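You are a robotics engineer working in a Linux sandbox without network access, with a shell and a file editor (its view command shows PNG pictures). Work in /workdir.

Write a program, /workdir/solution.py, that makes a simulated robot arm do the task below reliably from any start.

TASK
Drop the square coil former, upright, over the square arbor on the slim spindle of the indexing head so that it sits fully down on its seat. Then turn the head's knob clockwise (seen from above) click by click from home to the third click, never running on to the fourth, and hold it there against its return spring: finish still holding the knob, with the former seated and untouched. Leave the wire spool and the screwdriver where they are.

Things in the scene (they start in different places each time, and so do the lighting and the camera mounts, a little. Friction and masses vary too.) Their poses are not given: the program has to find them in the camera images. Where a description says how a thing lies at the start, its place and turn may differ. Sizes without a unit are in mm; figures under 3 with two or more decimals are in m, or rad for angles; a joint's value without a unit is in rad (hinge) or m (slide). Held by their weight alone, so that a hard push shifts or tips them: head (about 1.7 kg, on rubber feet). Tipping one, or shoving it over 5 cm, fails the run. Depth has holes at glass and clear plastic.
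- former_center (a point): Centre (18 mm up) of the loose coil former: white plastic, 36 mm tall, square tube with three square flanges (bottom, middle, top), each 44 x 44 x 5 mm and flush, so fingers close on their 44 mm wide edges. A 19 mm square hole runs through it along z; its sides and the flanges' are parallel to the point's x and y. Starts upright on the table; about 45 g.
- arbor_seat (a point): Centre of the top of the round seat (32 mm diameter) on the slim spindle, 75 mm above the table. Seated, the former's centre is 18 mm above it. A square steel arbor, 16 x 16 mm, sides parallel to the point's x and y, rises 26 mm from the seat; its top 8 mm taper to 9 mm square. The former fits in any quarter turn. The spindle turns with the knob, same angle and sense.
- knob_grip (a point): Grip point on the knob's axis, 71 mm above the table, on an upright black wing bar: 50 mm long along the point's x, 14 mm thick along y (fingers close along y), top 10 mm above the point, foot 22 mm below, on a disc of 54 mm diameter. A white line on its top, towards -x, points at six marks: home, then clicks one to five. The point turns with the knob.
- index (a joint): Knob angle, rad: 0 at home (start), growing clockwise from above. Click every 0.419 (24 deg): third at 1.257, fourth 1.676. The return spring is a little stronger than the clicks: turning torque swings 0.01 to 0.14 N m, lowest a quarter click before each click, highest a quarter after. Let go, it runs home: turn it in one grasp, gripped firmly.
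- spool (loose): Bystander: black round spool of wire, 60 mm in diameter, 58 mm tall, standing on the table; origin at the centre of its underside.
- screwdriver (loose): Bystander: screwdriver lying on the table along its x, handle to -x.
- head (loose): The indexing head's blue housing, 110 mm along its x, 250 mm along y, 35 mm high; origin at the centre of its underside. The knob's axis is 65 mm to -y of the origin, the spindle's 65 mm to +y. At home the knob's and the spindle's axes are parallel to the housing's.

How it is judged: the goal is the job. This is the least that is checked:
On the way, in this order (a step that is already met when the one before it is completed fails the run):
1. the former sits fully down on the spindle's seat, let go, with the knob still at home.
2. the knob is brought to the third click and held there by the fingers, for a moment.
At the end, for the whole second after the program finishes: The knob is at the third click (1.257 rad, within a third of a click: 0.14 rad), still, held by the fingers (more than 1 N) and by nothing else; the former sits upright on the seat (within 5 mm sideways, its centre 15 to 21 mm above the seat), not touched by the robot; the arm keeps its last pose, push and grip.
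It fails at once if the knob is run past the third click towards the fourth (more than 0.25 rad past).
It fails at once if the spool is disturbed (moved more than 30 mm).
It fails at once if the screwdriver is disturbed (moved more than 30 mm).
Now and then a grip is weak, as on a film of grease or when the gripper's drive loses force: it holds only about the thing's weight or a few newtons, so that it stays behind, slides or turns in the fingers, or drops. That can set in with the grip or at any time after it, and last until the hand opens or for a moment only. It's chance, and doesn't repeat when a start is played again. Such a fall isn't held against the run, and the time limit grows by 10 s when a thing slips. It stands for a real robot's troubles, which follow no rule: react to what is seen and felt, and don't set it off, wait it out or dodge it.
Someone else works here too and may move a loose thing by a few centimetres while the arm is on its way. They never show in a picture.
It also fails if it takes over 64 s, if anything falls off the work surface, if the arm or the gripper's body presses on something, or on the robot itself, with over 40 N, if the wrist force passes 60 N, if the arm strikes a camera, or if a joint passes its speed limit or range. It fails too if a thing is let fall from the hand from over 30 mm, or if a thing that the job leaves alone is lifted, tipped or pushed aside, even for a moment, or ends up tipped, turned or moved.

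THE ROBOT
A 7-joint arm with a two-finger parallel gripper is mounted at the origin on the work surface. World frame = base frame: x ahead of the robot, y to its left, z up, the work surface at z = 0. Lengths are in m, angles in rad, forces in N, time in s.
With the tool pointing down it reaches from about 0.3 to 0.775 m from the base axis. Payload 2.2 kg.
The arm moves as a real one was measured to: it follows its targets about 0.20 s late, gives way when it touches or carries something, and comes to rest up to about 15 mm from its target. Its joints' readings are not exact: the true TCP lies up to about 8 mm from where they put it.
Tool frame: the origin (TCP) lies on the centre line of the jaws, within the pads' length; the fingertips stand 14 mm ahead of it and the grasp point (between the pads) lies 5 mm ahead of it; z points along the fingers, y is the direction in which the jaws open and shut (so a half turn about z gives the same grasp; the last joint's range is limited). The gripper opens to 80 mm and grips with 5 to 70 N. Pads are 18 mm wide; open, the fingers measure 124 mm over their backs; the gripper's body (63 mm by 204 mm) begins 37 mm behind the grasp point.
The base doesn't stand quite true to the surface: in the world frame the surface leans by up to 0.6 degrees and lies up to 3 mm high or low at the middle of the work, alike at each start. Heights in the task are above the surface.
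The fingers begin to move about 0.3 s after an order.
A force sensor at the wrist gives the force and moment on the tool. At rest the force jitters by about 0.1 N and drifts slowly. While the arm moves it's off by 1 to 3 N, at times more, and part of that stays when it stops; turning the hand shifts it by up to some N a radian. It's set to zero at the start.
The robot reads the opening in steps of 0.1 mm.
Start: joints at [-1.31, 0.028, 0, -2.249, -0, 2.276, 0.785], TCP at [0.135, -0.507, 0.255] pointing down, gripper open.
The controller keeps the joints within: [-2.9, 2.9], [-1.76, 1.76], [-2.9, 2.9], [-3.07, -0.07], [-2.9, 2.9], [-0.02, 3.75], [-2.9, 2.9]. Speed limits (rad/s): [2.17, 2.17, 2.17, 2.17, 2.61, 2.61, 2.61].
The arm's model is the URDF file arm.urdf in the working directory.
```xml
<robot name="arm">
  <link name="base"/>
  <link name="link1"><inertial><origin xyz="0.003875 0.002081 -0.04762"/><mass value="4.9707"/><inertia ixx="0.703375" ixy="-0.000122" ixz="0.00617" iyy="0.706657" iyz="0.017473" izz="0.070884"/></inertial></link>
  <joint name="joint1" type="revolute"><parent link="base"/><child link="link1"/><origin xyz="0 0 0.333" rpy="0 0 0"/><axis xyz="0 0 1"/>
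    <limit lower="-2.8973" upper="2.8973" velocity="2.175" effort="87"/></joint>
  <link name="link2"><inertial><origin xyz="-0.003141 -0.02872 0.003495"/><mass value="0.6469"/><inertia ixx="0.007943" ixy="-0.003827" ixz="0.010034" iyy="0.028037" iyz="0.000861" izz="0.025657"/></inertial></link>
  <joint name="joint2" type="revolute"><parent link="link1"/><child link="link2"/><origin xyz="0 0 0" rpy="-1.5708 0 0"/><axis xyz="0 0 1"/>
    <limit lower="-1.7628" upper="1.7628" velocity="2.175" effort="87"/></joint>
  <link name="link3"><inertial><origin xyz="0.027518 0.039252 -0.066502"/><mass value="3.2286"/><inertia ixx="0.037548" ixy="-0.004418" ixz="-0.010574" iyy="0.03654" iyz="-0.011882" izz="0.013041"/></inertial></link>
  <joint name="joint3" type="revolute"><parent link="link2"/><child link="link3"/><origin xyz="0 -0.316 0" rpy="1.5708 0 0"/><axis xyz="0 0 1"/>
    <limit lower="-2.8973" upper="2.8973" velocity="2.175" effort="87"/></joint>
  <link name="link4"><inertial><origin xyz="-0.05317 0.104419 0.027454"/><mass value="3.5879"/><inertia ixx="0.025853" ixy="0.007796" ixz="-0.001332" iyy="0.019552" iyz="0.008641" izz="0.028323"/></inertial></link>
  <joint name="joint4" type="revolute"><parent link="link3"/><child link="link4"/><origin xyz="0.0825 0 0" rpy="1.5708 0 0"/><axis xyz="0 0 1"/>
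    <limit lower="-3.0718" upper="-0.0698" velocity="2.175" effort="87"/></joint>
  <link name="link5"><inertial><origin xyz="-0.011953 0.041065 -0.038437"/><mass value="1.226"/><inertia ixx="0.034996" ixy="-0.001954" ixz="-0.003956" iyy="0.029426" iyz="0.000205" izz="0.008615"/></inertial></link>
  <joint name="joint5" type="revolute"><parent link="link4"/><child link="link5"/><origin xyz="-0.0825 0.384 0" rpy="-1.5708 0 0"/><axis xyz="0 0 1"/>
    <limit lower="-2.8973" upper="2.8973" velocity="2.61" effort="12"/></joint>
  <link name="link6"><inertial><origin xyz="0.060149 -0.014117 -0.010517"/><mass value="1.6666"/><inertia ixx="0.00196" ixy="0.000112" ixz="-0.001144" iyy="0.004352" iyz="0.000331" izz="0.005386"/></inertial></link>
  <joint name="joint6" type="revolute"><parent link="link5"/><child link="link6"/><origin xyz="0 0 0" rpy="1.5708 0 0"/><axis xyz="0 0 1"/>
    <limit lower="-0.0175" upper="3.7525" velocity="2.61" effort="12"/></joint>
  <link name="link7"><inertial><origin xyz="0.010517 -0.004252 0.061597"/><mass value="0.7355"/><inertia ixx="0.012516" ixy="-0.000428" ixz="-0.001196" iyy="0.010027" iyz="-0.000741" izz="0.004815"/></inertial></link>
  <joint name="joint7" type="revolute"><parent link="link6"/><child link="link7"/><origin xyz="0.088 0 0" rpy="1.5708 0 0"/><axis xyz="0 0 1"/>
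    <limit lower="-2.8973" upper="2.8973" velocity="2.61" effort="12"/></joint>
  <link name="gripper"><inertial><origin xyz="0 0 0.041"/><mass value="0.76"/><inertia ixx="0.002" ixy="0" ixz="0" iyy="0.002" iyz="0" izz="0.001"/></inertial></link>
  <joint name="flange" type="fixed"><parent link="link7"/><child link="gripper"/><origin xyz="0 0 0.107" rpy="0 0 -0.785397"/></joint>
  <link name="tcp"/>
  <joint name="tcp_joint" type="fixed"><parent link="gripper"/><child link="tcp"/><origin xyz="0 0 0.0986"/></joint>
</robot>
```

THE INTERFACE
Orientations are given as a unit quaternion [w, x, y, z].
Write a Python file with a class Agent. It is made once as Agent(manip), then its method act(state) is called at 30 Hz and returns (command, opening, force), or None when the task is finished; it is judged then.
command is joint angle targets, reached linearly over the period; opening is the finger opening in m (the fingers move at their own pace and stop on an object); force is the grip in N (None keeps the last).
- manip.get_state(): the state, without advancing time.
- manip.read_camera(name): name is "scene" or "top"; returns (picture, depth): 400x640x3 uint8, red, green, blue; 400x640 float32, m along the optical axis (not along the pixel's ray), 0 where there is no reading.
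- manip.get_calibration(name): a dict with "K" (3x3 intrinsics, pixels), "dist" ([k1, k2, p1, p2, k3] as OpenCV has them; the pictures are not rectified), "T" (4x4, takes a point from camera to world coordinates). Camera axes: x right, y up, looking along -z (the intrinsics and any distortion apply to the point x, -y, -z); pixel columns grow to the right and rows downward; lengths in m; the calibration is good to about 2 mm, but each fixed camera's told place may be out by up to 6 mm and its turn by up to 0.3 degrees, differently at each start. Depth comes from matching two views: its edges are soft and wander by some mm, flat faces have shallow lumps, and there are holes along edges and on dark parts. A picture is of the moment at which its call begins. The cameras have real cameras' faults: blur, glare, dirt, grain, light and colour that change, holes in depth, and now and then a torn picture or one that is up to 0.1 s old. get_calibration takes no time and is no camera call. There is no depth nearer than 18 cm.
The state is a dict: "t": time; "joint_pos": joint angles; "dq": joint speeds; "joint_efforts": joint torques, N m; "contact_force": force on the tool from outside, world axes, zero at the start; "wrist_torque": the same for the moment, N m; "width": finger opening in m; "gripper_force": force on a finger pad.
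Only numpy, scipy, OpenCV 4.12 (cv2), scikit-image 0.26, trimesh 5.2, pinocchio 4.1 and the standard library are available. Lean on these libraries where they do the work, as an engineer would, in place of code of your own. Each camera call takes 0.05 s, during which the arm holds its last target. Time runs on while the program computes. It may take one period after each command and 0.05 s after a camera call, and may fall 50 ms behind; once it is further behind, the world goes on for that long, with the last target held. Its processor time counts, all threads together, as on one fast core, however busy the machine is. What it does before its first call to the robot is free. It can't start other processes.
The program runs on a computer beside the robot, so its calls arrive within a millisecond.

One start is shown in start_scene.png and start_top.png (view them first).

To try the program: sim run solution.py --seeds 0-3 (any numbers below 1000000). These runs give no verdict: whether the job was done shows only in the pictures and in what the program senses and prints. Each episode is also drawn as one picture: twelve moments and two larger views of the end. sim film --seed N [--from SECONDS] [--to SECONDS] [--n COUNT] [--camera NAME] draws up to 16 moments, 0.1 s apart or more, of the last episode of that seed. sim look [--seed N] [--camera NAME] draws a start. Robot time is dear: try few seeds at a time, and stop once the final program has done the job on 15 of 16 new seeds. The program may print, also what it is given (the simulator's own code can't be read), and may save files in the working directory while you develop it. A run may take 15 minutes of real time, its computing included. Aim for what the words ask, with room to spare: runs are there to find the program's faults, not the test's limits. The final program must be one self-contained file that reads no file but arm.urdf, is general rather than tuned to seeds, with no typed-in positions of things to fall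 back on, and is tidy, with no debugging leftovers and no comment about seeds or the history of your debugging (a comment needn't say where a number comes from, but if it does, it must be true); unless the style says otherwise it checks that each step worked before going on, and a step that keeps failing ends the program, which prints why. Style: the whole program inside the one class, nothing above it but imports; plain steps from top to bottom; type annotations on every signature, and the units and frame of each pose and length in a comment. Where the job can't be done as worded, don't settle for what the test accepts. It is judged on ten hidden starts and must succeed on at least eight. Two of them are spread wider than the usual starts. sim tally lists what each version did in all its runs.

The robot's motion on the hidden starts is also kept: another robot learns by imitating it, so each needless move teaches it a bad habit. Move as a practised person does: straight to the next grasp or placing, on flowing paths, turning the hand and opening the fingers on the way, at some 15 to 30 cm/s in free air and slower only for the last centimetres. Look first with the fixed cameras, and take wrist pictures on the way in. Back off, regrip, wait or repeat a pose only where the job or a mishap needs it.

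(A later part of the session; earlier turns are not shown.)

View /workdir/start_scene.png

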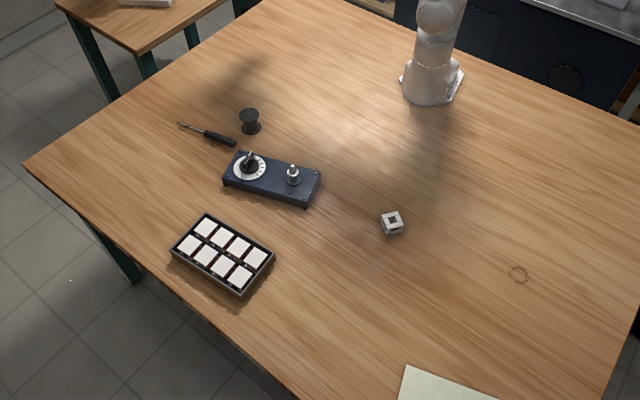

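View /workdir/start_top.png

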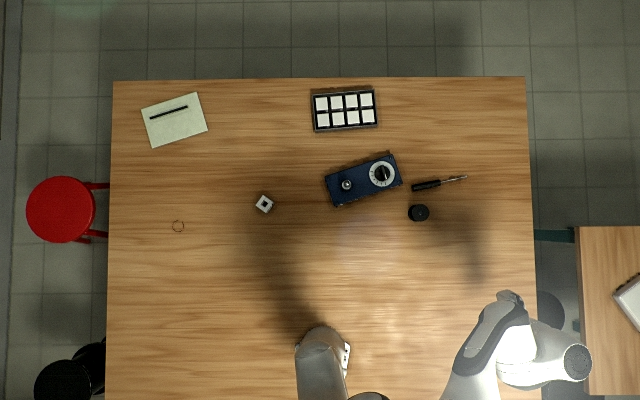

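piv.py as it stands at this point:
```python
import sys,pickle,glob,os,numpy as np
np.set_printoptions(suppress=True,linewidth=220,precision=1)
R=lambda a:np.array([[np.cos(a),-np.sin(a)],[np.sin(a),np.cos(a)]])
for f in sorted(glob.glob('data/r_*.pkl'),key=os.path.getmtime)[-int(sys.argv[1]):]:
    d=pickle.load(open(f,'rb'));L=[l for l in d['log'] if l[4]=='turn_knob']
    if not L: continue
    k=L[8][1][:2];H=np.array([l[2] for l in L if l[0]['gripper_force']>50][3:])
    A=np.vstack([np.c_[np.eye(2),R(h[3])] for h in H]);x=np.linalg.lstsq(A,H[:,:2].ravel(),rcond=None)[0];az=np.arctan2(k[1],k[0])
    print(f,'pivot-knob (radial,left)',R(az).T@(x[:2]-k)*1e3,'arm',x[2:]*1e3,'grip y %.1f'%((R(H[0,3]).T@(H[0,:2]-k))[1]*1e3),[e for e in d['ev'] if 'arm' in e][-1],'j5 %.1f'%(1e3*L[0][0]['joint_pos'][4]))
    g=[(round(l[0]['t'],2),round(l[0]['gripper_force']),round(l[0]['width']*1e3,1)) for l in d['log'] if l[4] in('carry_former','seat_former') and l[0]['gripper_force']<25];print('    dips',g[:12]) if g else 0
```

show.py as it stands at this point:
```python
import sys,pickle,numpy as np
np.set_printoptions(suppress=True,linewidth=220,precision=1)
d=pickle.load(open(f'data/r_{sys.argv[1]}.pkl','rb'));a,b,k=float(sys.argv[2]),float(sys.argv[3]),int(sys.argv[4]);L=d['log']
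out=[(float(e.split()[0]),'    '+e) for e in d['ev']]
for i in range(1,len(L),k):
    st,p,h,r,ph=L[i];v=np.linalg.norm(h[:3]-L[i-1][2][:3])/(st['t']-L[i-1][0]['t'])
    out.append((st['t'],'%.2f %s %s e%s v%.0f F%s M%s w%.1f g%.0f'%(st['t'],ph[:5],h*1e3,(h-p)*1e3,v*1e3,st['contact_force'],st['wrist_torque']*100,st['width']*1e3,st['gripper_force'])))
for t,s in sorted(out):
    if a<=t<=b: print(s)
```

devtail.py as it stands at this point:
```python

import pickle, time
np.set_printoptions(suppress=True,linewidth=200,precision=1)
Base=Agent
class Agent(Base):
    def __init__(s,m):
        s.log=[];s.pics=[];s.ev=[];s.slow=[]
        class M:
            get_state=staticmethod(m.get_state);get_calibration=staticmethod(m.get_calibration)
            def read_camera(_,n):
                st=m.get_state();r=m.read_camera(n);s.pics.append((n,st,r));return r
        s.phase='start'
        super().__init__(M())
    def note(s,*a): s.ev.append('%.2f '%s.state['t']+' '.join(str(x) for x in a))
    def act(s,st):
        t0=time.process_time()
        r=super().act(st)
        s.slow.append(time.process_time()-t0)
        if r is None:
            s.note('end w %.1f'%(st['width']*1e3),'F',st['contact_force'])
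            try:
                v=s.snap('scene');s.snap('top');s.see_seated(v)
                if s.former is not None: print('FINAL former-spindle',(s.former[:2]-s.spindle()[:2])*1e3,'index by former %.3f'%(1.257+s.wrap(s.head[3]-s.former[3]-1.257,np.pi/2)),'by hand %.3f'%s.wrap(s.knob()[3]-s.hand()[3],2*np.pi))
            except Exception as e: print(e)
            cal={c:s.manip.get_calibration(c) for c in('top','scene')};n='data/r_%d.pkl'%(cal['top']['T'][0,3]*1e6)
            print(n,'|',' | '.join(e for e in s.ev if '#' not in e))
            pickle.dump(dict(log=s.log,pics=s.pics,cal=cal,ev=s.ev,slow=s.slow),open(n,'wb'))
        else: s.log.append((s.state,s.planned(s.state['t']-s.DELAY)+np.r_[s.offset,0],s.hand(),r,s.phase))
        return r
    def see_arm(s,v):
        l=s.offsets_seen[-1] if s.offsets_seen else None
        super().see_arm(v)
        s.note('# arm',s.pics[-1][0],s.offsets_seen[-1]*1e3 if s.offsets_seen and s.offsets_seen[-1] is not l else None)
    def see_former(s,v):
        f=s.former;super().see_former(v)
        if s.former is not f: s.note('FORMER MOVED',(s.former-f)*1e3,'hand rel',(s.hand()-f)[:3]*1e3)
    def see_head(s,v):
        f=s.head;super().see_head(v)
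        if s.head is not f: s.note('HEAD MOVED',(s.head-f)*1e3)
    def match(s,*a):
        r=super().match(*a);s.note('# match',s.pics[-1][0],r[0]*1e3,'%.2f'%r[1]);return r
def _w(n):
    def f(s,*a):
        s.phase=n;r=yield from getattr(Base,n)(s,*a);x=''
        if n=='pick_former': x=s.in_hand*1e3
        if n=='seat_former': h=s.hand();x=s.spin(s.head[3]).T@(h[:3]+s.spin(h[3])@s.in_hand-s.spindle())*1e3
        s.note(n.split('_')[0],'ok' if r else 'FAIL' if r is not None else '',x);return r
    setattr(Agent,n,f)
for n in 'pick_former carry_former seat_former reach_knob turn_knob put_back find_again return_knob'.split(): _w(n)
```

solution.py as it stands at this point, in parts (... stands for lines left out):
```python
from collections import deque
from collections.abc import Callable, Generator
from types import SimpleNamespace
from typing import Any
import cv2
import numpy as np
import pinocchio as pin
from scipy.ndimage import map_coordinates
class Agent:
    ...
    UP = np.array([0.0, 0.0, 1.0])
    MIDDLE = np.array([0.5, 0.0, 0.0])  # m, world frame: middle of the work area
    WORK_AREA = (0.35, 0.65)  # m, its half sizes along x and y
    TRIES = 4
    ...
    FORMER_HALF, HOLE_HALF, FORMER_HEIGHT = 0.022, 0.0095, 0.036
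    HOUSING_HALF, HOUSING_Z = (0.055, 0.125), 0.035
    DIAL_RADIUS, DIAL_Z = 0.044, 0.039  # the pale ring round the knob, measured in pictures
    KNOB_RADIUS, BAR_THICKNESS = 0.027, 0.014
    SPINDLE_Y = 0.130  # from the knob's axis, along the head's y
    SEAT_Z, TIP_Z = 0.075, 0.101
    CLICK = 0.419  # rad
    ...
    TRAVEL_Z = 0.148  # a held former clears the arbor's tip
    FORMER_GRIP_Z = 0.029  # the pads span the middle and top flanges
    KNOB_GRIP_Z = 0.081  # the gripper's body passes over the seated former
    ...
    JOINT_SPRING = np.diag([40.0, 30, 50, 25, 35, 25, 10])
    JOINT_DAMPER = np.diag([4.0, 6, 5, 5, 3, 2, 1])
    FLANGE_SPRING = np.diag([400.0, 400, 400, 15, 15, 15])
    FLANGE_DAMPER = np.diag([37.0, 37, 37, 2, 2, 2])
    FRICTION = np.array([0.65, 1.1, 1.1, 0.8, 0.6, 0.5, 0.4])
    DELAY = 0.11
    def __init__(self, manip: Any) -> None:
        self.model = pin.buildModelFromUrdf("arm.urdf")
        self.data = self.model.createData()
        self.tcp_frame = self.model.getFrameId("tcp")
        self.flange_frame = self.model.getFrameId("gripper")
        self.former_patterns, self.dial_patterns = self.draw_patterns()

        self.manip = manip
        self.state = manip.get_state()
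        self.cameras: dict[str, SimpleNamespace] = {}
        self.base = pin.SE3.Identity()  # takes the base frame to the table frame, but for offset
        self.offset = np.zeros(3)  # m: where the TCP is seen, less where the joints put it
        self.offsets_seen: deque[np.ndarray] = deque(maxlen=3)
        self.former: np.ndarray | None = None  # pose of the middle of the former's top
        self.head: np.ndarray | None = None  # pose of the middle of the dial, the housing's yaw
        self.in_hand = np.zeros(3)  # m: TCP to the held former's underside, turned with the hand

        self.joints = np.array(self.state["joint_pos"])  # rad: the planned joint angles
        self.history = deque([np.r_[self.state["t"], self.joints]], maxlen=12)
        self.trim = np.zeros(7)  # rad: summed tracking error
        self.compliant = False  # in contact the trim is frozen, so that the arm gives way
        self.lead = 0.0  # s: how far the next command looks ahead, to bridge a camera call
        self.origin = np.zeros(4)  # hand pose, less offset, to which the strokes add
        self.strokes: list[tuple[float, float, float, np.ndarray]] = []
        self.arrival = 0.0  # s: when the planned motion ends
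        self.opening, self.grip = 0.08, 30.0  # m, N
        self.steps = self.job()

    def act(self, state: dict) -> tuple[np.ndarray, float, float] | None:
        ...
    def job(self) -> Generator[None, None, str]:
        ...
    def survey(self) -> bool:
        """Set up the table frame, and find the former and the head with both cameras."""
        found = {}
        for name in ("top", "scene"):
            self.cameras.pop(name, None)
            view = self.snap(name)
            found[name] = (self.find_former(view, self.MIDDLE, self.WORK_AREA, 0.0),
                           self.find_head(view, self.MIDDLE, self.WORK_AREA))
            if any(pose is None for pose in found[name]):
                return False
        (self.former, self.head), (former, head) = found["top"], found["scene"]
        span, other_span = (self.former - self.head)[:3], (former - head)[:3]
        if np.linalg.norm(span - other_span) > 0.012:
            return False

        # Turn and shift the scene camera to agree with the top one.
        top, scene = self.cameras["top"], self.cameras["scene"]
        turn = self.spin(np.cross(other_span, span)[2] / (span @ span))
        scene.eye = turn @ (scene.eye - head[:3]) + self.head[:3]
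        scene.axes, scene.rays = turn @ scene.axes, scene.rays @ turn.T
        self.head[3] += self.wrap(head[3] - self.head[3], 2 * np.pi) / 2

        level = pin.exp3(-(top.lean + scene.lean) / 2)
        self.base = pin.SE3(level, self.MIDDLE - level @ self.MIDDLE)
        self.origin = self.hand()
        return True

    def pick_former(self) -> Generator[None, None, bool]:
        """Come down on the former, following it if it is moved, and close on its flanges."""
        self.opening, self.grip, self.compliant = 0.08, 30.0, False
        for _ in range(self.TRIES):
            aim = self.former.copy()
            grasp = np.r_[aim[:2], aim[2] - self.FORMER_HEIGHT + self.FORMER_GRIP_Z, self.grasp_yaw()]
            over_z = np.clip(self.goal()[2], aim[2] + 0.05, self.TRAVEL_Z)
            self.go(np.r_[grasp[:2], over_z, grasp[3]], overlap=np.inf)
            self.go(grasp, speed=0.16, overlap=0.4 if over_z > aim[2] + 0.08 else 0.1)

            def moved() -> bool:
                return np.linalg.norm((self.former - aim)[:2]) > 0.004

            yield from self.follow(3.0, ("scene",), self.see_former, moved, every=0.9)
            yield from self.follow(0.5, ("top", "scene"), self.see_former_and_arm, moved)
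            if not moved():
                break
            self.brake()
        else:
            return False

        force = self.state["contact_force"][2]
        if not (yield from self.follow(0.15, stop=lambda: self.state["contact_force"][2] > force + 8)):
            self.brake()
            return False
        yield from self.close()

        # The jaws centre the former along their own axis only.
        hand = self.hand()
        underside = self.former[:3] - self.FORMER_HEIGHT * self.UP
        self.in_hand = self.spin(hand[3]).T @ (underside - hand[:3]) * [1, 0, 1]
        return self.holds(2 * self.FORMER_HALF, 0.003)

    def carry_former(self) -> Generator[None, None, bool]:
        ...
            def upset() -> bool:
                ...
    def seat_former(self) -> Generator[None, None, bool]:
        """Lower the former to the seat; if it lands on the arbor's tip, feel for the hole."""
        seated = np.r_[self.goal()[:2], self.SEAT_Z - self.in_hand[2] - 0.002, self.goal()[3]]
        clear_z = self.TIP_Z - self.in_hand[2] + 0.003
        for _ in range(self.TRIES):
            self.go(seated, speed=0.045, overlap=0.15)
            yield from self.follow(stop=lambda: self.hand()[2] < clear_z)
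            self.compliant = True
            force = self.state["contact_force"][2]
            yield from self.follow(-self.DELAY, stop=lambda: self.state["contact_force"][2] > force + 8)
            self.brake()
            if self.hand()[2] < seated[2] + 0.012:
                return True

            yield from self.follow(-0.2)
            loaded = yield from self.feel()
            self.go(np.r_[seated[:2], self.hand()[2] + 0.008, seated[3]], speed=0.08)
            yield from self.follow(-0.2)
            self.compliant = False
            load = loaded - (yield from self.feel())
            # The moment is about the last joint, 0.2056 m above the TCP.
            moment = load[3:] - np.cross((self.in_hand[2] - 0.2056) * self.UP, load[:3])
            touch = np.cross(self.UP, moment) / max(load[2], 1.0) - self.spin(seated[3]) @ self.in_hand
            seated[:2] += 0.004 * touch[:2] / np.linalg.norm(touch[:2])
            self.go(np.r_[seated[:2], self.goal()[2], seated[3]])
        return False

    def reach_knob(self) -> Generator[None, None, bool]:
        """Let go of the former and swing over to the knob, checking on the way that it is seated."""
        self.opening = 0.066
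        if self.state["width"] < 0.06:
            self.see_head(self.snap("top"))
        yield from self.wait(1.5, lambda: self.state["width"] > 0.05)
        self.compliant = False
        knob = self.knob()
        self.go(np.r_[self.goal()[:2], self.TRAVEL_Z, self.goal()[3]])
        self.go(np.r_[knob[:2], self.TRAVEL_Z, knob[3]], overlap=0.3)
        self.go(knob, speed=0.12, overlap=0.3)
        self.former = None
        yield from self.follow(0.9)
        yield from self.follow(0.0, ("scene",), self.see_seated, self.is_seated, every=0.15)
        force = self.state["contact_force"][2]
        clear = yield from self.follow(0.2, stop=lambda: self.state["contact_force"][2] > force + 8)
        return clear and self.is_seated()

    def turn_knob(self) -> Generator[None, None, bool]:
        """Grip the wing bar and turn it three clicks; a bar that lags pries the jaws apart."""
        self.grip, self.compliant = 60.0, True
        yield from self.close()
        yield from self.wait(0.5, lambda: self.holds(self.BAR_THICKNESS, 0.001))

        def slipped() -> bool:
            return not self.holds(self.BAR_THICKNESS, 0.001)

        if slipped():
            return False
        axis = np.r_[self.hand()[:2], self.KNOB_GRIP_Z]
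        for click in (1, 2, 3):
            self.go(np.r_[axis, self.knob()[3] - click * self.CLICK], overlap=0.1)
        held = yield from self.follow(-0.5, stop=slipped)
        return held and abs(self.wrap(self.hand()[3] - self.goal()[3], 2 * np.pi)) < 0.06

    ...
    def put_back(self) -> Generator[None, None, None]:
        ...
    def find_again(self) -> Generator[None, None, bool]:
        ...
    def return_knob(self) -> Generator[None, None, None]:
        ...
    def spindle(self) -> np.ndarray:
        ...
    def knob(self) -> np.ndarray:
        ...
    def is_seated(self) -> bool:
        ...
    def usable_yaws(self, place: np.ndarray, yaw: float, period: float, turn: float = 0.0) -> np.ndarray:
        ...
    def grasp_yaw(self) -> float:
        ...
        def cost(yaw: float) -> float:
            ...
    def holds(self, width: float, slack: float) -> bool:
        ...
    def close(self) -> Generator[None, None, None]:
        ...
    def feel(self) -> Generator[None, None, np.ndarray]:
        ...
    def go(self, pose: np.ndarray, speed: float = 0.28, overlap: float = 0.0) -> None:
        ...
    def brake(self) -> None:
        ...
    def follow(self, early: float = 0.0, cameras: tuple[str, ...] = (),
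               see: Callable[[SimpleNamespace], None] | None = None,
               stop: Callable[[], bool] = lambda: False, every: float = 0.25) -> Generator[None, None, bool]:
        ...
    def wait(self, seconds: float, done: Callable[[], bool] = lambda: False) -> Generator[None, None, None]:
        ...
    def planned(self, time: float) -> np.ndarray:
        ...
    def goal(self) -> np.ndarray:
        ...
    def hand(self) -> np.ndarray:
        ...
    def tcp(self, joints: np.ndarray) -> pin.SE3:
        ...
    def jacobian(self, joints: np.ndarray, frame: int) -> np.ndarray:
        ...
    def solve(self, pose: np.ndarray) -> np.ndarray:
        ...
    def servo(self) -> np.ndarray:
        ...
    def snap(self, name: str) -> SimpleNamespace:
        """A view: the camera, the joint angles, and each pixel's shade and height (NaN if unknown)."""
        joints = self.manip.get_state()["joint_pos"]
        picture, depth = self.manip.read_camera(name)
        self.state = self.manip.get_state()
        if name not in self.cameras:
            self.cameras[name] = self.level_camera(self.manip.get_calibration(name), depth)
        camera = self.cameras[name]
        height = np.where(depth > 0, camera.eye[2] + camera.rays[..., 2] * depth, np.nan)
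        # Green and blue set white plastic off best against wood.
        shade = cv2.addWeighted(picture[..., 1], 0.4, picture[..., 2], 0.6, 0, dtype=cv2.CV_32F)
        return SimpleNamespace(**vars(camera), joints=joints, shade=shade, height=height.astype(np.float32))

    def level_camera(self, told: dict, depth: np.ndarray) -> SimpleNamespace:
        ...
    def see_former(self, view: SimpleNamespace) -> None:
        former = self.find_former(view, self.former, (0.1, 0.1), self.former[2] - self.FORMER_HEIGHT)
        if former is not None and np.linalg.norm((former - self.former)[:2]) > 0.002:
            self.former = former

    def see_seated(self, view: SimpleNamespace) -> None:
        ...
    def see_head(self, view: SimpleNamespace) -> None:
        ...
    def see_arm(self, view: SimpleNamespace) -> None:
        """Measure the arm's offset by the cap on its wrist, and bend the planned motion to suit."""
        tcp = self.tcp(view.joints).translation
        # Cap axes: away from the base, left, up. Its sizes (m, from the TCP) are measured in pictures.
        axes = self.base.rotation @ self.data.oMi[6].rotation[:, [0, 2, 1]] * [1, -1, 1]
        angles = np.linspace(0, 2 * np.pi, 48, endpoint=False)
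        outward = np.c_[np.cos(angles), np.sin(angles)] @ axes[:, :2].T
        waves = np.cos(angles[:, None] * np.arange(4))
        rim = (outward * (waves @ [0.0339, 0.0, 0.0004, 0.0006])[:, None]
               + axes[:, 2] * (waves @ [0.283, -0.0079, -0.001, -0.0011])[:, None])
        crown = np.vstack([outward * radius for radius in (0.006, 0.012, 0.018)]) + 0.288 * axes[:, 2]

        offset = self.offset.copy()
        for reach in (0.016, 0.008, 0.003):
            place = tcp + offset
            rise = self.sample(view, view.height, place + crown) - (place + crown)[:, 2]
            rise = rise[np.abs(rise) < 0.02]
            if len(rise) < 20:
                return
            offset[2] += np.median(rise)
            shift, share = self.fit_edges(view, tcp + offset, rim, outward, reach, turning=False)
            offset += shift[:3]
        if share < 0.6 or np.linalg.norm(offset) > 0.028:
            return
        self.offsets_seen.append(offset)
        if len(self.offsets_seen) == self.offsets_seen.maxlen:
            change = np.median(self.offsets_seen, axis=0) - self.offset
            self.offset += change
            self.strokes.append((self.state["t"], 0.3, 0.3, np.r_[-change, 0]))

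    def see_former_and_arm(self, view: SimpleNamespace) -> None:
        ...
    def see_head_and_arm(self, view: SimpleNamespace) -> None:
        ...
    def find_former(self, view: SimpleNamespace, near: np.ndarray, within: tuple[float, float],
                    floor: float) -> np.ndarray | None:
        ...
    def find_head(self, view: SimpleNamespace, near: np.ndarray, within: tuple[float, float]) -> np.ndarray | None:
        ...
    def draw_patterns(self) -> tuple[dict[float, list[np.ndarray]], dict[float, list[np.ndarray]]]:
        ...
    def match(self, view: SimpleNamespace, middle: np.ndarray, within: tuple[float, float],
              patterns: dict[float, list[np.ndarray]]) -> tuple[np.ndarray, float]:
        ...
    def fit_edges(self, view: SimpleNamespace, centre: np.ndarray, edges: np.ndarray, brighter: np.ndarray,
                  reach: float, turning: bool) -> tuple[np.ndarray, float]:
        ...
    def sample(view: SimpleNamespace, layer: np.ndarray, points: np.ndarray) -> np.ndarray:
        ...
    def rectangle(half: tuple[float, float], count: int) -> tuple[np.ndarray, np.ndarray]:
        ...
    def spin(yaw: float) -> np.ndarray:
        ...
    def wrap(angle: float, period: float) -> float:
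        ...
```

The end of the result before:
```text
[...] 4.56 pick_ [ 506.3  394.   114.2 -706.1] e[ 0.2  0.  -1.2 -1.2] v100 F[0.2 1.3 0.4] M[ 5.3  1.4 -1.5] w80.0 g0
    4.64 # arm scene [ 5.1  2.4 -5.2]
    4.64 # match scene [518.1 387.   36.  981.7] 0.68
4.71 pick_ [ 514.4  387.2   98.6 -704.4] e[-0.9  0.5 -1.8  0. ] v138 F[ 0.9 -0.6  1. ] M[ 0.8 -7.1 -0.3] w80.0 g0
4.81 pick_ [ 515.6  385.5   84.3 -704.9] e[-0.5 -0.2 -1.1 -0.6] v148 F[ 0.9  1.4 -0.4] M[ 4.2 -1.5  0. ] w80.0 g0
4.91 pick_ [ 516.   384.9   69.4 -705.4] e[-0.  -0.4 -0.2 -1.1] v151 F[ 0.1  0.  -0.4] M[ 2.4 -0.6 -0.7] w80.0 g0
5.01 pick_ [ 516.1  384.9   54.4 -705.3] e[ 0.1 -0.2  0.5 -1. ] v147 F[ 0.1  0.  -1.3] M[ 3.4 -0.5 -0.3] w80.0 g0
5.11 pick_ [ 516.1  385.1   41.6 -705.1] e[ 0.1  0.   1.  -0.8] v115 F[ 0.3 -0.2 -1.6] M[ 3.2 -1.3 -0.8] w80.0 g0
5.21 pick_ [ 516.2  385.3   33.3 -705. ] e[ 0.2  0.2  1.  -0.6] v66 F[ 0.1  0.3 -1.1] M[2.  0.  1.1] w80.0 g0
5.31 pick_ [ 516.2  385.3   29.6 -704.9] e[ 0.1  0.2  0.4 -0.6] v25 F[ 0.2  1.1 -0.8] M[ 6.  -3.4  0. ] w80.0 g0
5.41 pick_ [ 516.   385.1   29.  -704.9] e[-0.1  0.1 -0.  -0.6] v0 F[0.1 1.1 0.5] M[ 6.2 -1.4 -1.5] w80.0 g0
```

```bash
cd /workdir; cat > ed.py <<'E'
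def edit(*pairs,f='solution.py'):
    s=open(f).read()
    for a,b in zip(pairs[::2],pairs[1::2]):
        assert s.count(a)==1,(s.count(a),a)
        s=s.replace(a,b)
    open(f,'w').write(s)
E
python - <<'E'
from ed import edit
edit('''        self.offsets_seen: deque[np.ndarray] = deque(maxlen=3)
''','''        self.offsets_seen: deque[tuple[np.ndarray, np.ndarray]] = deque(maxlen=6)  # with weights
''','''        tcp = self.tcp(view.joints).translation
        # Cap axes: away from the base, left, up. Its sizes (m, from the TCP) are measured in pictures.
        axes = self.base.rotation @ self.data.oMi[6].rotation[:, [0, 2, 1]] * [1, -1, 1]
''','''        # The cap's axes point away from the base, left and up. Its shape (m) was measured in
        # pictures, and the foot of its axis (m from the TCP) by gripping the knob.
        tcp = self.tcp(view.state["joint_pos"]).translation
        axes = self.base.rotation @ self.data.oMi[6].rotation[:, [0, 2, 1]] * [1, -1, 1]
        foot = tcp + axes @ [-0.002, 0.0035, 0.0]
''','''            place = tcp + offset
            rise = self.sample(view, view.height, place + crown) - (place + crown)[:, 2]
''','''            points = foot + offset + crown
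            rise = self.sample(view, view.height, points) - points[:, 2]
''','view, tcp + offset, rim','view, foot + offset, rim',
'''        self.offsets_seen.append(offset)
        if len(self.offsets_seen) == self.offsets_seen.maxlen:
            change = np.median(self.offsets_seen, axis=0) - self.offset
            self.offset += change
            self.strokes.append((self.state["t"], 0.3, 0.3, np.r_[-change, 0]))
''','''
        # A picture may be stale, so it counts for little along the direction of travel.
        travel = 0.05 * self.jacobian(view.state["joint_pos"], self.tcp_frame)[:3] @ view.state["dq"]
        self.offsets_seen.append((offset, np.linalg.inv(0.0007 ** 2 * np.eye(3) + np.outer(travel, travel))))
        change = np.linalg.solve(sum(weight for _, weight in self.offsets_seen) + np.eye(3) / 0.004 ** 2,
                                 sum(weight @ (seen - self.offset) for seen, weight in self.offsets_seen))
        self.offset += change
        self.strokes.append((self.state["t"], 0.3, 0.3, np.r_[-change, 0]))
''','''        joints = self.manip.get_state()["joint_pos"]
        picture''','''        state = self.manip.get_state()
        picture''','joints=joints, shade','state=state, shade',"the camera, the joint angles, and","the camera, the robot's state, and",
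'''self.follow(3.0, ("scene",), self.see_former, moved, every=0.9)
            yield from self.follow(0.5, ("top", "scene"), self.see_former_and_arm, moved)
''','''self.follow(2.4, ("scene",), self.see_former, moved, every=0.9)
            yield from self.follow(1.3, ("top", "scene"), self.see_former_and_arm, moved)
            yield from self.follow(0.45, ("scene", "top", "scene"), self.see_former_and_arm, moved, every=0.15)
''','''(former - self.former)[:2]) > 0.002''','''(former - self.former)[:2]) > 0.004''',
'''        self.head[3] += self.wrap''','''        self.former[:3] += (turn @ other_span - span) / 2
        self.head[3] += self.wrap''',
'''self.in_hand[2] - 0.002, self.goal()[3]]''','''self.in_hand[2] - 0.005, self.goal()[3]]''',
'''seated[2] + 0.012''','''seated[2] + 0.015''',
'''        yield from self.follow(0.9)
''','''        yield from self.follow(0.9)
        self.opening = 0.045
''',
'''        yield from self.wait(0.5, lambda: self.holds(self.BAR_THICKNESS, 0.001))

        def slipped() -> bool:
            return not self.holds(self.BAR_THICKNESS, 0.001)

        if slipped():
            return False
''','''        firm_at = self.state["t"]

        def firm() -> bool:
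            return self.holds(self.BAR_THICKNESS, 0.001) and self.state["gripper_force"] > self.grip / 3

        def slipped() -> bool:
            nonlocal firm_at
            firm_at = self.state["t"] if firm() else firm_at
            return self.state["t"] > firm_at + 0.25

        if not firm():
            return False
''','''        held = yield from self.follow(-0.5, stop=slipped)
        return held and abs''','''        held = yield from self.follow(-0.5, stop=slipped)
        yield from self.wait(0.25, lambda: slipped() or firm())
        return held and firm() and abs''')
edit("s.offsets_seen[-1]*1e3","s.offsets_seen[-1][0]*1e3",f='devtail.py')
E
cat solution.py devtail.py > dev.py; sim run dev.py --seeds 4-11; python piv.py 8
```

```text
seed 4: ran (17.65 s, 0.18 s of it while the program computed)
  peaks (forces smoothed over 0.04 s; joint_speed as a share of its limit): {'wrist_N': 8.02, 'joint_speed': 0.43}
  printed:
    Done: the former is seated and the knob is held at the third click.
    FINAL former-spindle [-3.4 -1.8] index by former 1.272 by hand 1.255
    data/r_395779.pkl | 5.45 pick ok [  0.2   0.  -28.6] | 7.25 carry ok  | 10.65 seat ok [ 3.5 -3.1  0.1] | 12.92 reach ok  | 16.25 turn ok  | 16.25 end w 13.5 F [ 5.2  2.5 -4. ]
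seed 5: ran (15.81 s, 0.24 s of it while the program computed)
  peaks (forces smoothed over 0.04 s; joint_speed as a share of its limit): {'wrist_N': 8.39, 'joint_speed': 0.51}
  printed:
    Done: the former is seated and the knob is held at the third click.
    FINAL former-spindle [-1.1 -3.1] index by former 1.259 by hand 1.255
    data/r_404743.pkl | 5.57 pick ok [ -0.1   0.  -28.5] | 7.50 carry ok  | 8.73 seat ok [ 0.5 -0.3  1.8] | 11.00 reach ok  | 14.33 turn ok  | 14.33 end w 13.3 F [ 4.6  1.8 -4. ]
seed 6: ran (17.87 s, 0.2 s of it while the program computed)
  peaks (forces smoothed over 0.04 s; joint_speed as a share of its limit): {'wrist_N': 7.06, 'joint_speed': 0.46}
  printed:
    Done: the former is seated and the knob is held at the third click.
    FINAL former-spindle [1.  1.8] index by former 1.282 by hand 1.256
    data/r_431895.pkl | 5.57 pick ok [  0.5   0.  -29.2] | 7.47 carry ok  | 10.87 seat ok [ 2.  -4.6  0.2] | 13.13 reach ok  | 16.47 turn ok  | 16.47 end w 13.3 F [ 4.6  0.1 -3.9]
seed 7: ran (16.36 s, 0.19 s of it while the program computed)
  peaks (forces smoothed over 0.04 s; joint_speed as a share of its limit): {'wrist_N': 11.99, 'joint_speed': 0.45}
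  printed:
    Done: the former is seated and the knob is held at the third click.
    FINAL former-spindle [-0.6 -2.4] index by former 1.273 by hand 1.256
    data/r_391623.pkl | 5.86 pick ok [ -0.4   0.  -28.8] | 8.09 carry ok  | 9.36 seat ok [-1.1 -2.6 -0.4] | 11.62 reach ok  | 14.96 turn ok  | 14.96 end w 13.3 F [ 4.3  1.1 -4.1]
seed 8: ran (2.48 s, 0.68 s of it while the program computed)
  peaks (forces smoothed over 0.04 s; joint_speed as a share of its limit): {'wrist_N': 0.04, 'joint_speed': 0.0}
  printed:
    Stopped: the cameras do not show both the former and the indexing head.
    'NoneType' object is not subscriptable
    data/r_426716.pkl | 0.99 end w 80.5 F [0. 0. 0.]
seed 9: ran (19.24 s, 0.17 s of it while the program computed)
  peaks (forces smoothed over 0.04 s; joint_speed as a share of its limit): {'wrist_N': 8.56, 'joint_speed': 0.53}; upsets: ['former was moved 22 mm at 3.4 s']
  printed:
    Done: the former is seated and the knob is held at the third click.
    FINAL former-spindle [-0.1  4.1] index by former 1.279 by hand 1.251
    data/r_405082.pkl | 3.67 FORMER MOVED [-18.8 -10.2   0.  -24.6] hand rel [-36.4 -47.6 120.5] | 7.04 pick ok [  0.    0.  -29.1] | 8.78 carry ok  | 12.24 seat ok [ 6.3 -5.1  0.1] | 14.51 reach ok  | 17.84 turn ok  | 17.84 end w 13.5 F [ 4.8  2.6 -3.8]
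seed 10: ran (14.97 s, 0.23 s of it while the program computed)
  peaks (forces smoothed over 0.04 s; joint_speed as a share of its limit): {'wrist_N': 10.59, 'joint_speed': 0.43}
  printed:
    Done: the former is seated and the knob is held at the third click.
    FINAL former-spindle [-1.  -2.8] index by former 1.283 by hand 1.254
    data/r_431492.pkl | 5.14 pick ok [ -0.5   0.  -28.4] | 6.71 carry ok  | 7.97 seat ok [-0.1 -2.7  0.2] | 10.24 reach ok  | 13.57 turn ok  | 13.57 end w 13.5 F [ 5.5  2.2 -4.3]
seed 11: ran (15.9 s, 0.23 s of it while the program computed)
  peaks (forces smoothed over 0.04 s; joint_speed as a share of its limit): {'wrist_N': 12.84, 'joint_speed': 0.43}
  printed:
    Done: the former is seated and the knob is held at the third click.
    FINAL former-spindle [-0.5 -1.8] index by former 1.251 by hand 1.256
    data/r_401646.pkl | 5.35 pick ok [ -0.3   0.  -28.4] | 7.55 carry ok  | 8.85 seat ok [-0.5 -2.3 -0.5] | 11.12 reach ok  | 14.45 turn ok  | 14.45 end w 13.5 F [ 4.3  1.  -3.3]
seed 4 drawn, picture: /workdir/pics/film_22_4.png
seed 5 drawn, picture: /workdir/pics/film_22_5.png
seed 6 drawn, picture: /workdir/pics/film_22_6.png
seed 7 drawn, picture: /workdir/pics/film_22_7.png
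seed 9 drawn, picture: /workdir/pics/film_22_9.png
seed 10 drawn, picture: /workdir/pics/film_22_10.png
seed 11 drawn, picture: /workdir/pics/film_22_11.png
8 run
data/r_404743.pkl pivot-knob (radial,left) [ 3. -0.] arm [-2.8 -1.1] grip y -1.9 7.37 # arm top None j5 -12.5
    dips [(5.67, 11, 43.8), (5.7, 8, 43.9), (5.73, 8, 43.9), (5.77, 8, 43.9), (5.8, 7, 43.9)]
data/r_431895.pkl pivot-knob (radial,left) [ 3.2 -3.8] arm [-3.  0.] grip y -4.3 7.33 # arm top [ 3.3  3.8 -4.2] j5 -6.5
data/r_395779.pkl pivot-knob (radial,left) [ 2.8 -1.9] arm [-3.7 -1.2] grip y -3.3 7.12 # arm top [-2.4  2.2 -5.2] j5 -7.7
data/r_391623.pkl pivot-knob (radial,left) [ 1.8 -2.1] arm [-2.4 -1.2] grip y -3.9 7.96 # arm top [ 1.7 -2.6 -5.9] j5 -8.7
data/r_431492.pkl pivot-knob (radial,left) [ 3.7 -2.6] arm [-4.2 -1.2] grip y -4.4 6.61 # arm top [-1.8  5.2 -4.4] j5 -0.9
data/r_401646.pkl pivot-knob (radial,left) [ 2.3 -1.9] arm [-3.1 -1.1] grip y -3.7 7.45 # arm top [-5.7  5.2 -5.6] j5 -7.9
data/r_405082.pkl pivot-knob (radial,left) [ 5.3 -3.5] arm [-4.7  0. ] grip y -5.1 8.64 # arm top None j5 -8.4
```

```bash
cd /workdir; cat > rp.py <<'E'
from solution import *; import pickle,glob,os,sys
np.set_printoptions(suppress=True,linewidth=220,precision=1)
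class M:
    def __init__(s,d): s.d=d;s.i=0
    def get_state(s): return s.d['pics'][min(s.i,len(s.d['pics'])-1)][1]
    def get_calibration(s,n): return s.d['cal'][n]
    def read_camera(s,n): s.i+=1;return s.d['pics'][s.i-1][2]
def ld(f,A=Agent):
    d=pickle.load(open(f,'rb'));a=A(M(d));a.ok=a.survey();return d,a
def view(a,i): a.manip.i=i%len(a.manip.d['pics']);return a.snap(a.manip.d['pics'][i][0])
def files(n): return sorted(glob.glob('data/r_*.pkl'),key=os.path.getmtime)[-n:]
if __name__=='__main__':
  for f in files(int(sys.argv[1])):
    d,a=ld(f)
    if not a.ok or not d['log']: print(f,d['ev'][:5]);continue
    o=[]
    for i in(-2,-1):
        v=view(a,i);a.offsets_seen.clear();a.see_arm(v);a.see_arm(v)
        if a.offsets_seen: o.append(a.spin(np.arctan2(a.head[1],a.head[0])).T@(a.tcp(v.state['joint_pos']).translation+a.offsets_seen[-1][0]-a.head[:3])*1e3)
        h=a.find_head(v,a.head,(.05,.05))
        if h is not None:o.append(('head',((h-a.head)*1e3).round(1).tolist()))
    print(f,'cap-based TCP - knob',*o,'est',a.spin(np.arctan2(a.head[1],a.head[0])).T@(d['log'][-1][2]-a.head)[:3]*1e3)
E
python rp.py 12; python show.py 405082 8.6 15.8 3; python - <<'E'
import pickle,cv2,numpy as np
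d=pickle.load(open('/workdir/data/r_426716.pkl','rb'));cv2.imwrite('/workdir/pics/a.png',np.hstack([p[2][0] for p in d['pics'][:2]]+[d['pics'][-2][2][0]])[...,::-1])
E
```

View /workdir/pics/a.png

```text
data/r_394741.pkl cap-based TCP - knob [ 3.7 -6.3 41.3] [ 3.7 -6.1 41.1] est [ 1.  -2.8 42.8]
data/r_406142.pkl cap-based TCP - knob [ 4.6 -6.3 39.5] ('head', [0.2, 1.1, 0.0, -0.2]) [ 4.8 -5.9 40.3] est [ 1.3 -2.7 42.2]
data/r_419166.pkl cap-based TCP - knob [ 4.3 -5.  43.7] ('head', [0.0, 0.3, 0.0, 5.0]) [ 4.2 -4.8 43.1] est [ 1.4 -1.9 42.7]
data/r_412360.pkl cap-based TCP - knob [ 0.8 -3.6 40.3] ('head', [-3.9, 0.0, 0.0, -20.0]) [ 0.6 -2.3 42.6] est [-0.4  0.4 42.5]
data/r_404743.pkl cap-based TCP - knob [-1.1 -1.  41.5] [-0.7 -0.7 42.6] est [ 0.9  2.1 42.1]
data/r_431895.pkl cap-based TCP - knob [ 2.2 -2.8 41.1] ('head', [-0.6, 1.9, 0.0, 2.1]) [ 2.3 -1.8 44.1] est [ 1.7 -1.3 42.4]
data/r_395779.pkl cap-based TCP - knob [ 0.3 -0.1 42.1] ('head', [-5.6, -2.3, 0.0, -15.8]) [-0.2 -0.  41.6] est [ 1.   1.4 42.1]
data/r_391623.pkl cap-based TCP - knob [ 0.  -3.  41.2] [ 0.5 -1.8 44. ] est [-0.4 -0.4 42.2]
data/r_426716.pkl ['0.05 # match top [504.  224.   36.  785.4] 0.87', '0.05 # match top [574. -90.  39.   0.] 0.94', '0.18 # match scene [510.  226.   36.  785.4] 0.80', '0.18 # match scene [578. -90.  39.   0.] 0.72', '0.33 # match top [504.  224.   36.  785.4] 0.88']
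data/r_431492.pkl cap-based TCP - knob [-0.5 -1.5 42.1] ('head', [-4.2, -1.0, 0.0, -12.7]) [-0.2 -1.2 41. ] est [ 0.8  0.7 42.3]
data/r_401646.pkl cap-based TCP - knob [ 1.1 -2.  42.5] ('head', [-3.4, 0.3, 0.0, -24.0]) [ 1.8 -1.9 41.5] est [-0.2  0.3 42.5]
data/r_405082.pkl cap-based TCP - knob [ 0.9 -1.5 42. ] [ 0.8 -1.8 41.4] est [ 2.3  0.  42.4]
    8.64 # arm top None
    8.64 # match top [ 576.6 -127.1   39.     0. ] 0.90
8.71 carry [557.3  16.4 147.6 268.2] e[-1.2  1.  -0.4  1.8] v154 F[-2.4  2.1 -0.5] M[-13.1   8.5  -6.2] w43.5 g30
    8.78 carry ok 
8.81 seat_ [552.4   6.9 148.1 221.2] e[-1.6  1.4  0.1  3.8] v85 F[-1.6  1.9 -0.6] M[-9.2  4.3 -5.5] w43.5 g30
8.91 seat_ [550.1   2.7 148.4 200.1] e[-2.   1.5  0.4  4. ] v32 F[-1.   2.2 -0.4] M[-5.6  4.4 -4.2] w43.5 g30
9.01 seat_ [549.9   1.9 147.7 196.7] e[-1.9  1.4  0.4  4.3] v11 F[-1.4  2.5 -0.5] M[-2.4  1.8 -3.6] w43.5 g30
9.11 seat_ [550.2   2.  145.1 196.7] e[-1.6  1.4  0.4  4.3] v34 F[-1.9  2.4 -0.4] M[ 2.6  1.7 -2. ] w43.5 g30
9.21 seat_ [550.4   2.  140.7 196.8] e[-1.3  1.5  0.2  4.3] v47 F[-1.4  2.7 -0. ] M[ 1.9  2.1 -2.7] w43.5 g30
9.31 seat_ [550.5   2.  136.  196.8] e[-1.2  1.5 -0.   4.4] v48 F[-1.7  2.5 -1. ] M[ 2.5  1.6 -2.2] w43.5 g30
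9.41 seat_ [550.5   2.1 131.3 196.8] e[-1.2  1.5 -0.2  4.4] v47 F[-1.5  2.6 -0.8] M[ 0.9  1.2 -2.8] w43.5 g30
9.51 seat_ [551.7   2.  130.3 196.7] e[-0.   1.5  3.6  4.3] v13 F[-2.4  2.5  3.9] M[ 3.6 19.6 -2.5] w43.5 g30
9.61 seat_ [552.3   2.  130.3 196.7] e[0.6 1.5 7.2 4.2] v6 F[-2.5  2.6  2.9] M[ 0.  19.1 -4.3] w43.5 g30
9.71 seat_ [552.3   2.  130.3 196.6] e[0.6 1.5 7.5 4.2] v0 F[-2.3  2.5  3.3] M[-0.1 18.7 -3.8] w43.5 g30
9.81 seat_ [552.3   2.  130.3 196.6] e[0.6 1.5 7.5 4.2] v0 F[-2.1  2.5  3.3] M[-0.9 20.4 -2.5] w43.5 g30
9.91 seat_ [552.3   2.  130.3 196.7] e[0.6 1.5 7.5 4.2] v0 F[-2.2  2.5  3.3] M[-1.  19.3 -3.8] w43.5 g30
10.01 seat_ [552.3   2.  130.3 196.6] e[0.6 1.5 7.5 4.2] v0 F[-2.4  2.6  3.3] M[ 0.2 19.5 -4.5] w43.5 g30
10.11 seat_ [552.3   2.  130.3 196.6] e[0.6 1.5 7.5 4.2] v0 F[-2.2  2.6  3.4] M[ 0.4 16.3 -1.5] w43.5 g30
10.21 seat_ [552.4   2.  130.6 196.6] e[0.7 1.5 6.7 4.2] v7 F[-1.4  2.5 -0.4] M[-1.1  0.9 -2.6] w43.5 g30
10.31 seat_ [552.1   2.  132.3 196.6] e[0.4 1.4 2.6 4.2] v24 F[-1.1  2.3 -0.7] M[-0.6  2.3 -3.3] w43.5 g30
10.41 seat_ [551.4   1.9 134.5 196.6] e[-0.3  1.4 -1.9  4.2] v18 F[-1.1  2.5 -0.3] M[ 1.2  3.2 -3.7] w43.5 g30
10.51 seat_ [551.1   1.9 135.1 196.6] e[-0.6  1.4 -3.2  4.1] v2 F[-1.6  2.6 -0.5] M[ 0.8  0.8 -3.8] w43.5 g30
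10.61 seat_ [551.3   1.9 135.2 196.6] e[-0.4  1.4 -3.1  4.1] v3 F[-1.4  2.6 -0.6] M[-0.7  1.  -3.9] w43.5 g30
10.71 seat_ [551.5   1.9 135.4 196.6] e[-0.2  1.4 -2.9  4.1] v3 F[-1.5  2.5 -0.7] M[ 2.2  2.1 -3.5] w43.5 g30
10.81 seat_ [551.8   1.8 135.6 196.4] e[ 0.1  1.3 -2.7  4. ] v4 F[-1.5  2.7 -0.7] M[0.7 1.2 0.2] w43.5 g30
10.91 seat_ [552.1   1.6 136.  195.9] e[ 0.4  1.1 -2.3  3.5] v6 F[-1.2  2.3 -0.6] M[-0.2  2.5 -1.2] w43.5 g30
11.01 seat_ [552.5   1.2 136.5 195.3] e[ 0.7  0.7 -1.8  2.8] v8 F[-1.8  2.6 -0.8] M[ 1.1  5.4 -2.9] w43.5 g30
11.11 seat_ [553.4   0.8 137.7 194.5] e[ 1.   0.4 -0.6  2.1] v21 F[-1.7  3.  -0.3] M[ 1.4  3.2 -2.4] w43.5 g30
11.21 seat_ [555.1   0.3 139.9 193.7] e[0.9 0.  1.7 1.3] v29 F[-1.3  2.4 -0.8] M[-0.9  2.3 -1.9] w43.5 g30
11.31 seat_ [556.4   0.1 141.2 193.2] e[ 0.9 -0.1  3.2  0.8] v11 F[-1.1  2.4  0.1] M[ 0.4 -4.7 -2.2] w43.5 g30
11.41 seat_ [555.9   0.  139.4 193.1] e[ 0.2 -0.2  3.2  0.7] v31 F[-1.3  2.4 -0.1] M[ 0.5  1.3 -1.8] w43.5 g30
11.51 seat_ [555.4  -0.  134.8 193. ] e[-0.3 -0.2  2.6  0.6] v51 F[-1.4  1.9 -0.1] M[ 3.2  1.2 -3.4] w43.5 g30
11.61 seat_ [555.5  -0.1 129.5 192.9] e[-0.2 -0.2  1.7  0.5] v53 F[-1.3 -0.9  0.6] M[-81.6 -10.9  -2.4] w43.5 g30
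11.71 seat_ [556.7  -1.9 125.6 189.9] e[ 1.  -2.1  2.3 -2.6] v41 F[-0.3  1.5  0.8] M[-18.8 -35.4  -0.9] w43.5 g30
11.81 seat_ [557.9  -2.7 122.7 188.6] e[ 2.2 -2.9  3.9 -3.9] v29 F[0.3 0.6 2.7] M[-52.1 -44.2  -1.4] w43.5 g30
11.91 seat_ [558.3  -3.2 120.  187.8] e[ 2.6 -3.4  5.7 -4.6] v35 F[0.8 0.1 1.3] M[-52.2 -55.    1.1] w43.5 g30
12.01 seat_ [558.4  -3.3 115.2 187.7] e[ 2.7 -3.4  5.4 -4.7] v53 F[ 1.5 -0.3  1.5] M[-56.5 -61.7   1.2] w43.5 g30
12.11 seat_ [558.5  -3.3 109.5 187.7] e[ 2.8 -3.5  4.3 -4.8] v56 F[0.9 0.7 0.2] M[-54.6 -60.8   1.1] w43.5 g30
12.21 seat_ [558.6  -3.3 104.8 187.6] e[ 2.9 -3.5  3.5 -4.8] v40 F[ 0.9 -0.3  0.3] M[-54.  -54.4   0.5] w43.5 g30
    12.24 seat ok [ 6.3 -5.1  0.1]
    12.29 # match top [ 576.6 -129.1   39.     0. ] 0.63
12.36 reach [559.   -3.3 104.4 187.6] e[ 3.3 -3.5  5.3 -4.8] v0 F[-1.7  0.8  3.6] M[-33.9   9.9  -1.8] w43.5 g30
12.46 reach [559.   -3.3 104.4 187.6] e[ 3.3 -3.5  5.3 -4.8] v0 F[-1.6  0.8  3.5] M[-34.2   9.7  -1.8] w43.5 g30
12.56 reach [559.   -3.3 104.4 187.6] e[ 3.3 -3.5  5.3 -4.8] v0 F[-1.6  0.8  3.6] M[-34.6   9.7  -1.1] w43.5 g30
12.66 reach [558.8  -3.3 104.1 187.7] e[ 3.1 -3.4  5.  -4.7] v11 F[-1.2  2.6 -0.1] M[ 2.1  5.  -3.8] w47.0 g0
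12.76 reach [557.6  -3.  103.  188.1] e[ 1.9 -3.2  3.9 -4.3] v15 F[-1.4  2.2 -0.5] M[-0.4  3.6 -3.5] w56.0 g0
12.86 reach [557.   -2.9 102.4 188.3] e[ 1.3 -3.1  3.3 -4.2] v5 F[-1.6  2.3 -0.1] M[ 0.9  3.4 -1.2] w64.2 g0
12.96 reach [556.5  -2.5 103.7 188.9] e[ 0.8 -2.7  2.2 -3.6] v28 F[-1.4  2.4 -0.8] M[ 0.1  2.5 -2.6] w65.8 g0
13.06 reach [556.4  -1.8 110.8 190. ] e[ 0.7 -2.   0.3 -2.5] v94 F[-1.4  2.9 -0.9] M[-0.6  2.4 -0.7] w66.0 g0
13.16 reach [556.5  -1.2 123.4 191.1] e[ 0.8 -1.4 -1.8 -1.3] v136 F[-2.2  2.1  0.2] M[ 2.   0.4 -4.2] w66.0 g0
13.26 reach [556.1  -1.5 135.9 190.9] e[ 0.3 -0.9 -3.1 -1.6] v114 F[-1.1  1.9  0.6] M[ 4.4  3.3 -1.8] w66.0 g0
13.36 reach [556.2  -5.4 143.9 190.7] e[-0.4  0.5 -2.7 -1.7] v85 F[-1.7  3.1  0.6] M[12.1  2.7 -1.6] w66.0 g0
13.46 reach [558.3 -16.3 146.7 190.8] e[-0.4  1.7 -1.3 -1.6] v139 F[-2.   4.  -0.6] M[12.2  3.6 -2.7] w66.0 g0
13.56 reach [561.5 -34.9 148.4 191.2] e[-0.3  2.1  0.4 -1.3] v214 F[-1.8  4.  -0.1] M[ 9.5  2.7 -1.4] w66.0 g0
13.66 reach [565.4 -59.2 149.6 191.9] e[-0.3  1.8  1.6 -0.5] v257 F[-1.2  2.6 -0.5] M[ 1.5  0.9 -2.5] w66.0 g0
13.76 reach [569.2 -84.4 150.  193.2] e[-0.6  1.   2.   0.8] v248 F[-0.9  2.5 -0.2] M[-5.2 -0.2 -3.3] w66.0 g0
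    13.88 # match scene [551.7   2.5 111.  196.3] 0.72
13.91 reach [ 573.2 -113.8  149.   195.1] e[-1.1 -0.4  1.   2.6] v160 F[-1.5  1.1  0.7] M[-11.1  -0.8  -1.6] w66.0 g0
14.01 reach [ 574.6 -124.4  146.1  195.6] e[-1.4 -1.1 -0.2  3.2] v88 F[-1.8  1.7  0.7] M[-10.3  -1.9  -1.8] w66.0 g0
14.11 reach [ 574.9 -127.9  139.6  195.4] e[-1.7 -1.1 -0.8  3. ] v81 F[-1.4  2.6  1. ] M[-6.3 -0.6 -2.6] w65.7 g0
14.21 reach [ 575.  -127.9  129.4  195.5] e[-1.6 -0.8 -0.7  3.1] v109 F[-1.7  2.3  0.4] M[ 0.4  1.  -2.6] w58.3 g0
14.31 reach [ 575.3 -127.9  118.1  195.6] e[-1.3 -0.8 -0.   3.2] v114 F[-1.6  2.9 -0.1] M[ 1.   0.4 -3.1] w48.8 g0
14.41 reach [ 575.5 -127.8  106.6  195.7] e[-1.1 -0.8  0.5  3.3] v116 F[-0.9  2.2 -0. ] M[-1.2  1.2 -3.1] w45.5 g0
14.51 turn_ [ 576.  -127.9   95.4  195.8] e[-0.6 -0.8  1.   3.4] v107 F[-0.9  2.7 -1.1] M[-0.8  3.4 -2.8] w45.0 g0
    14.51 reach ok 
14.61 turn_ [ 576.6 -128.    86.9  195.9] e[ 0.  -0.9  1.2  3.5] v72 F[-0.8  2.4 -0.7] M[-0.1  1.  -1.3] w45.0 g0
14.71 turn_ [ 576.8 -128.    82.5  195.9] e[ 0.2 -0.9  0.9  3.5] v32 F[-1.2  2.3 -0.5] M[ 1.6  2.8 -1.9] w45.0 g0
14.81 turn_ [ 576.5 -127.9   81.4  196. ] e[-0.1 -0.8  0.4  3.5] v1 F[-1.7  2.5  0.2] M[ 1.7  6.5 -2.8] w45.0 g0
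14.91 turn_ [ 576.5 -127.9   81.4  195.9] e[-0.1 -0.8  0.4  3.5] v0 F[-1.2  2.5  0.4] M[-0.6 -2.1 -3.2] w38.9 g0
15.01 turn_ [ 576.5 -127.9   81.4  195.9] e[-0.1 -0.8  0.4  3.5] v0 F[-1.4  2.7 -0.1] M[ 0.2  3.  -3.2] w29.3 g0
15.11 turn_ [ 576.4 -130.4   81.5  192.3] e[-0.2 -3.3  0.5 -0.1] v36 F[ 1.6 -2.2 -3.7] M[-105.5  -60.8    1.4] w19.4 g3
15.21 turn_ [ 576.3 -132.4   81.4  189.2] e[-0.3 -5.3  0.4 -3.3] v5 F[ 0.4 -1.6 -2.3] M[-102.9  -28.8    6. ] w13.5 g60
15.31 turn_ [ 576.3 -132.4   81.5  189.2] e[-0.3 -5.3  0.5 -3.2] v0 F[ 0.5 -1.3 -1.9] M[-77.5 -31.7   0.3] w13.5 g60
15.41 turn_ [ 576.3 -132.3   81.5  189.2] e[-0.3 -5.3  0.5 -3.1] v0 F[ 0.4 -1.4 -1.9] M[-82.  -32.1   2.5] w13.5 g60
15.51 turn_ [ 576.3 -132.4   81.5  177.8] e[-0.3 -5.1  0.5 -2.1] v0 F[-0.2 -0.8 -2. ] M[-66.6 -28.1   5.5] w13.5 g60
15.61 turn_ [ 576.3 -132.3   81.5  129.9] e[-0.2 -4.4  0.5  0.1] v2 F[-1.3  1.4 -0.3] M[-18.   -5.6  11.3] w13.5 g60
15.71 turn_ [ 576.4 -131.9   81.4   41.4] e[-0.1 -2.9  0.4  2.9] v5 F[-2.8  2.4  0.5] M[10.5 38.4 10.2] w13.5 g60
```

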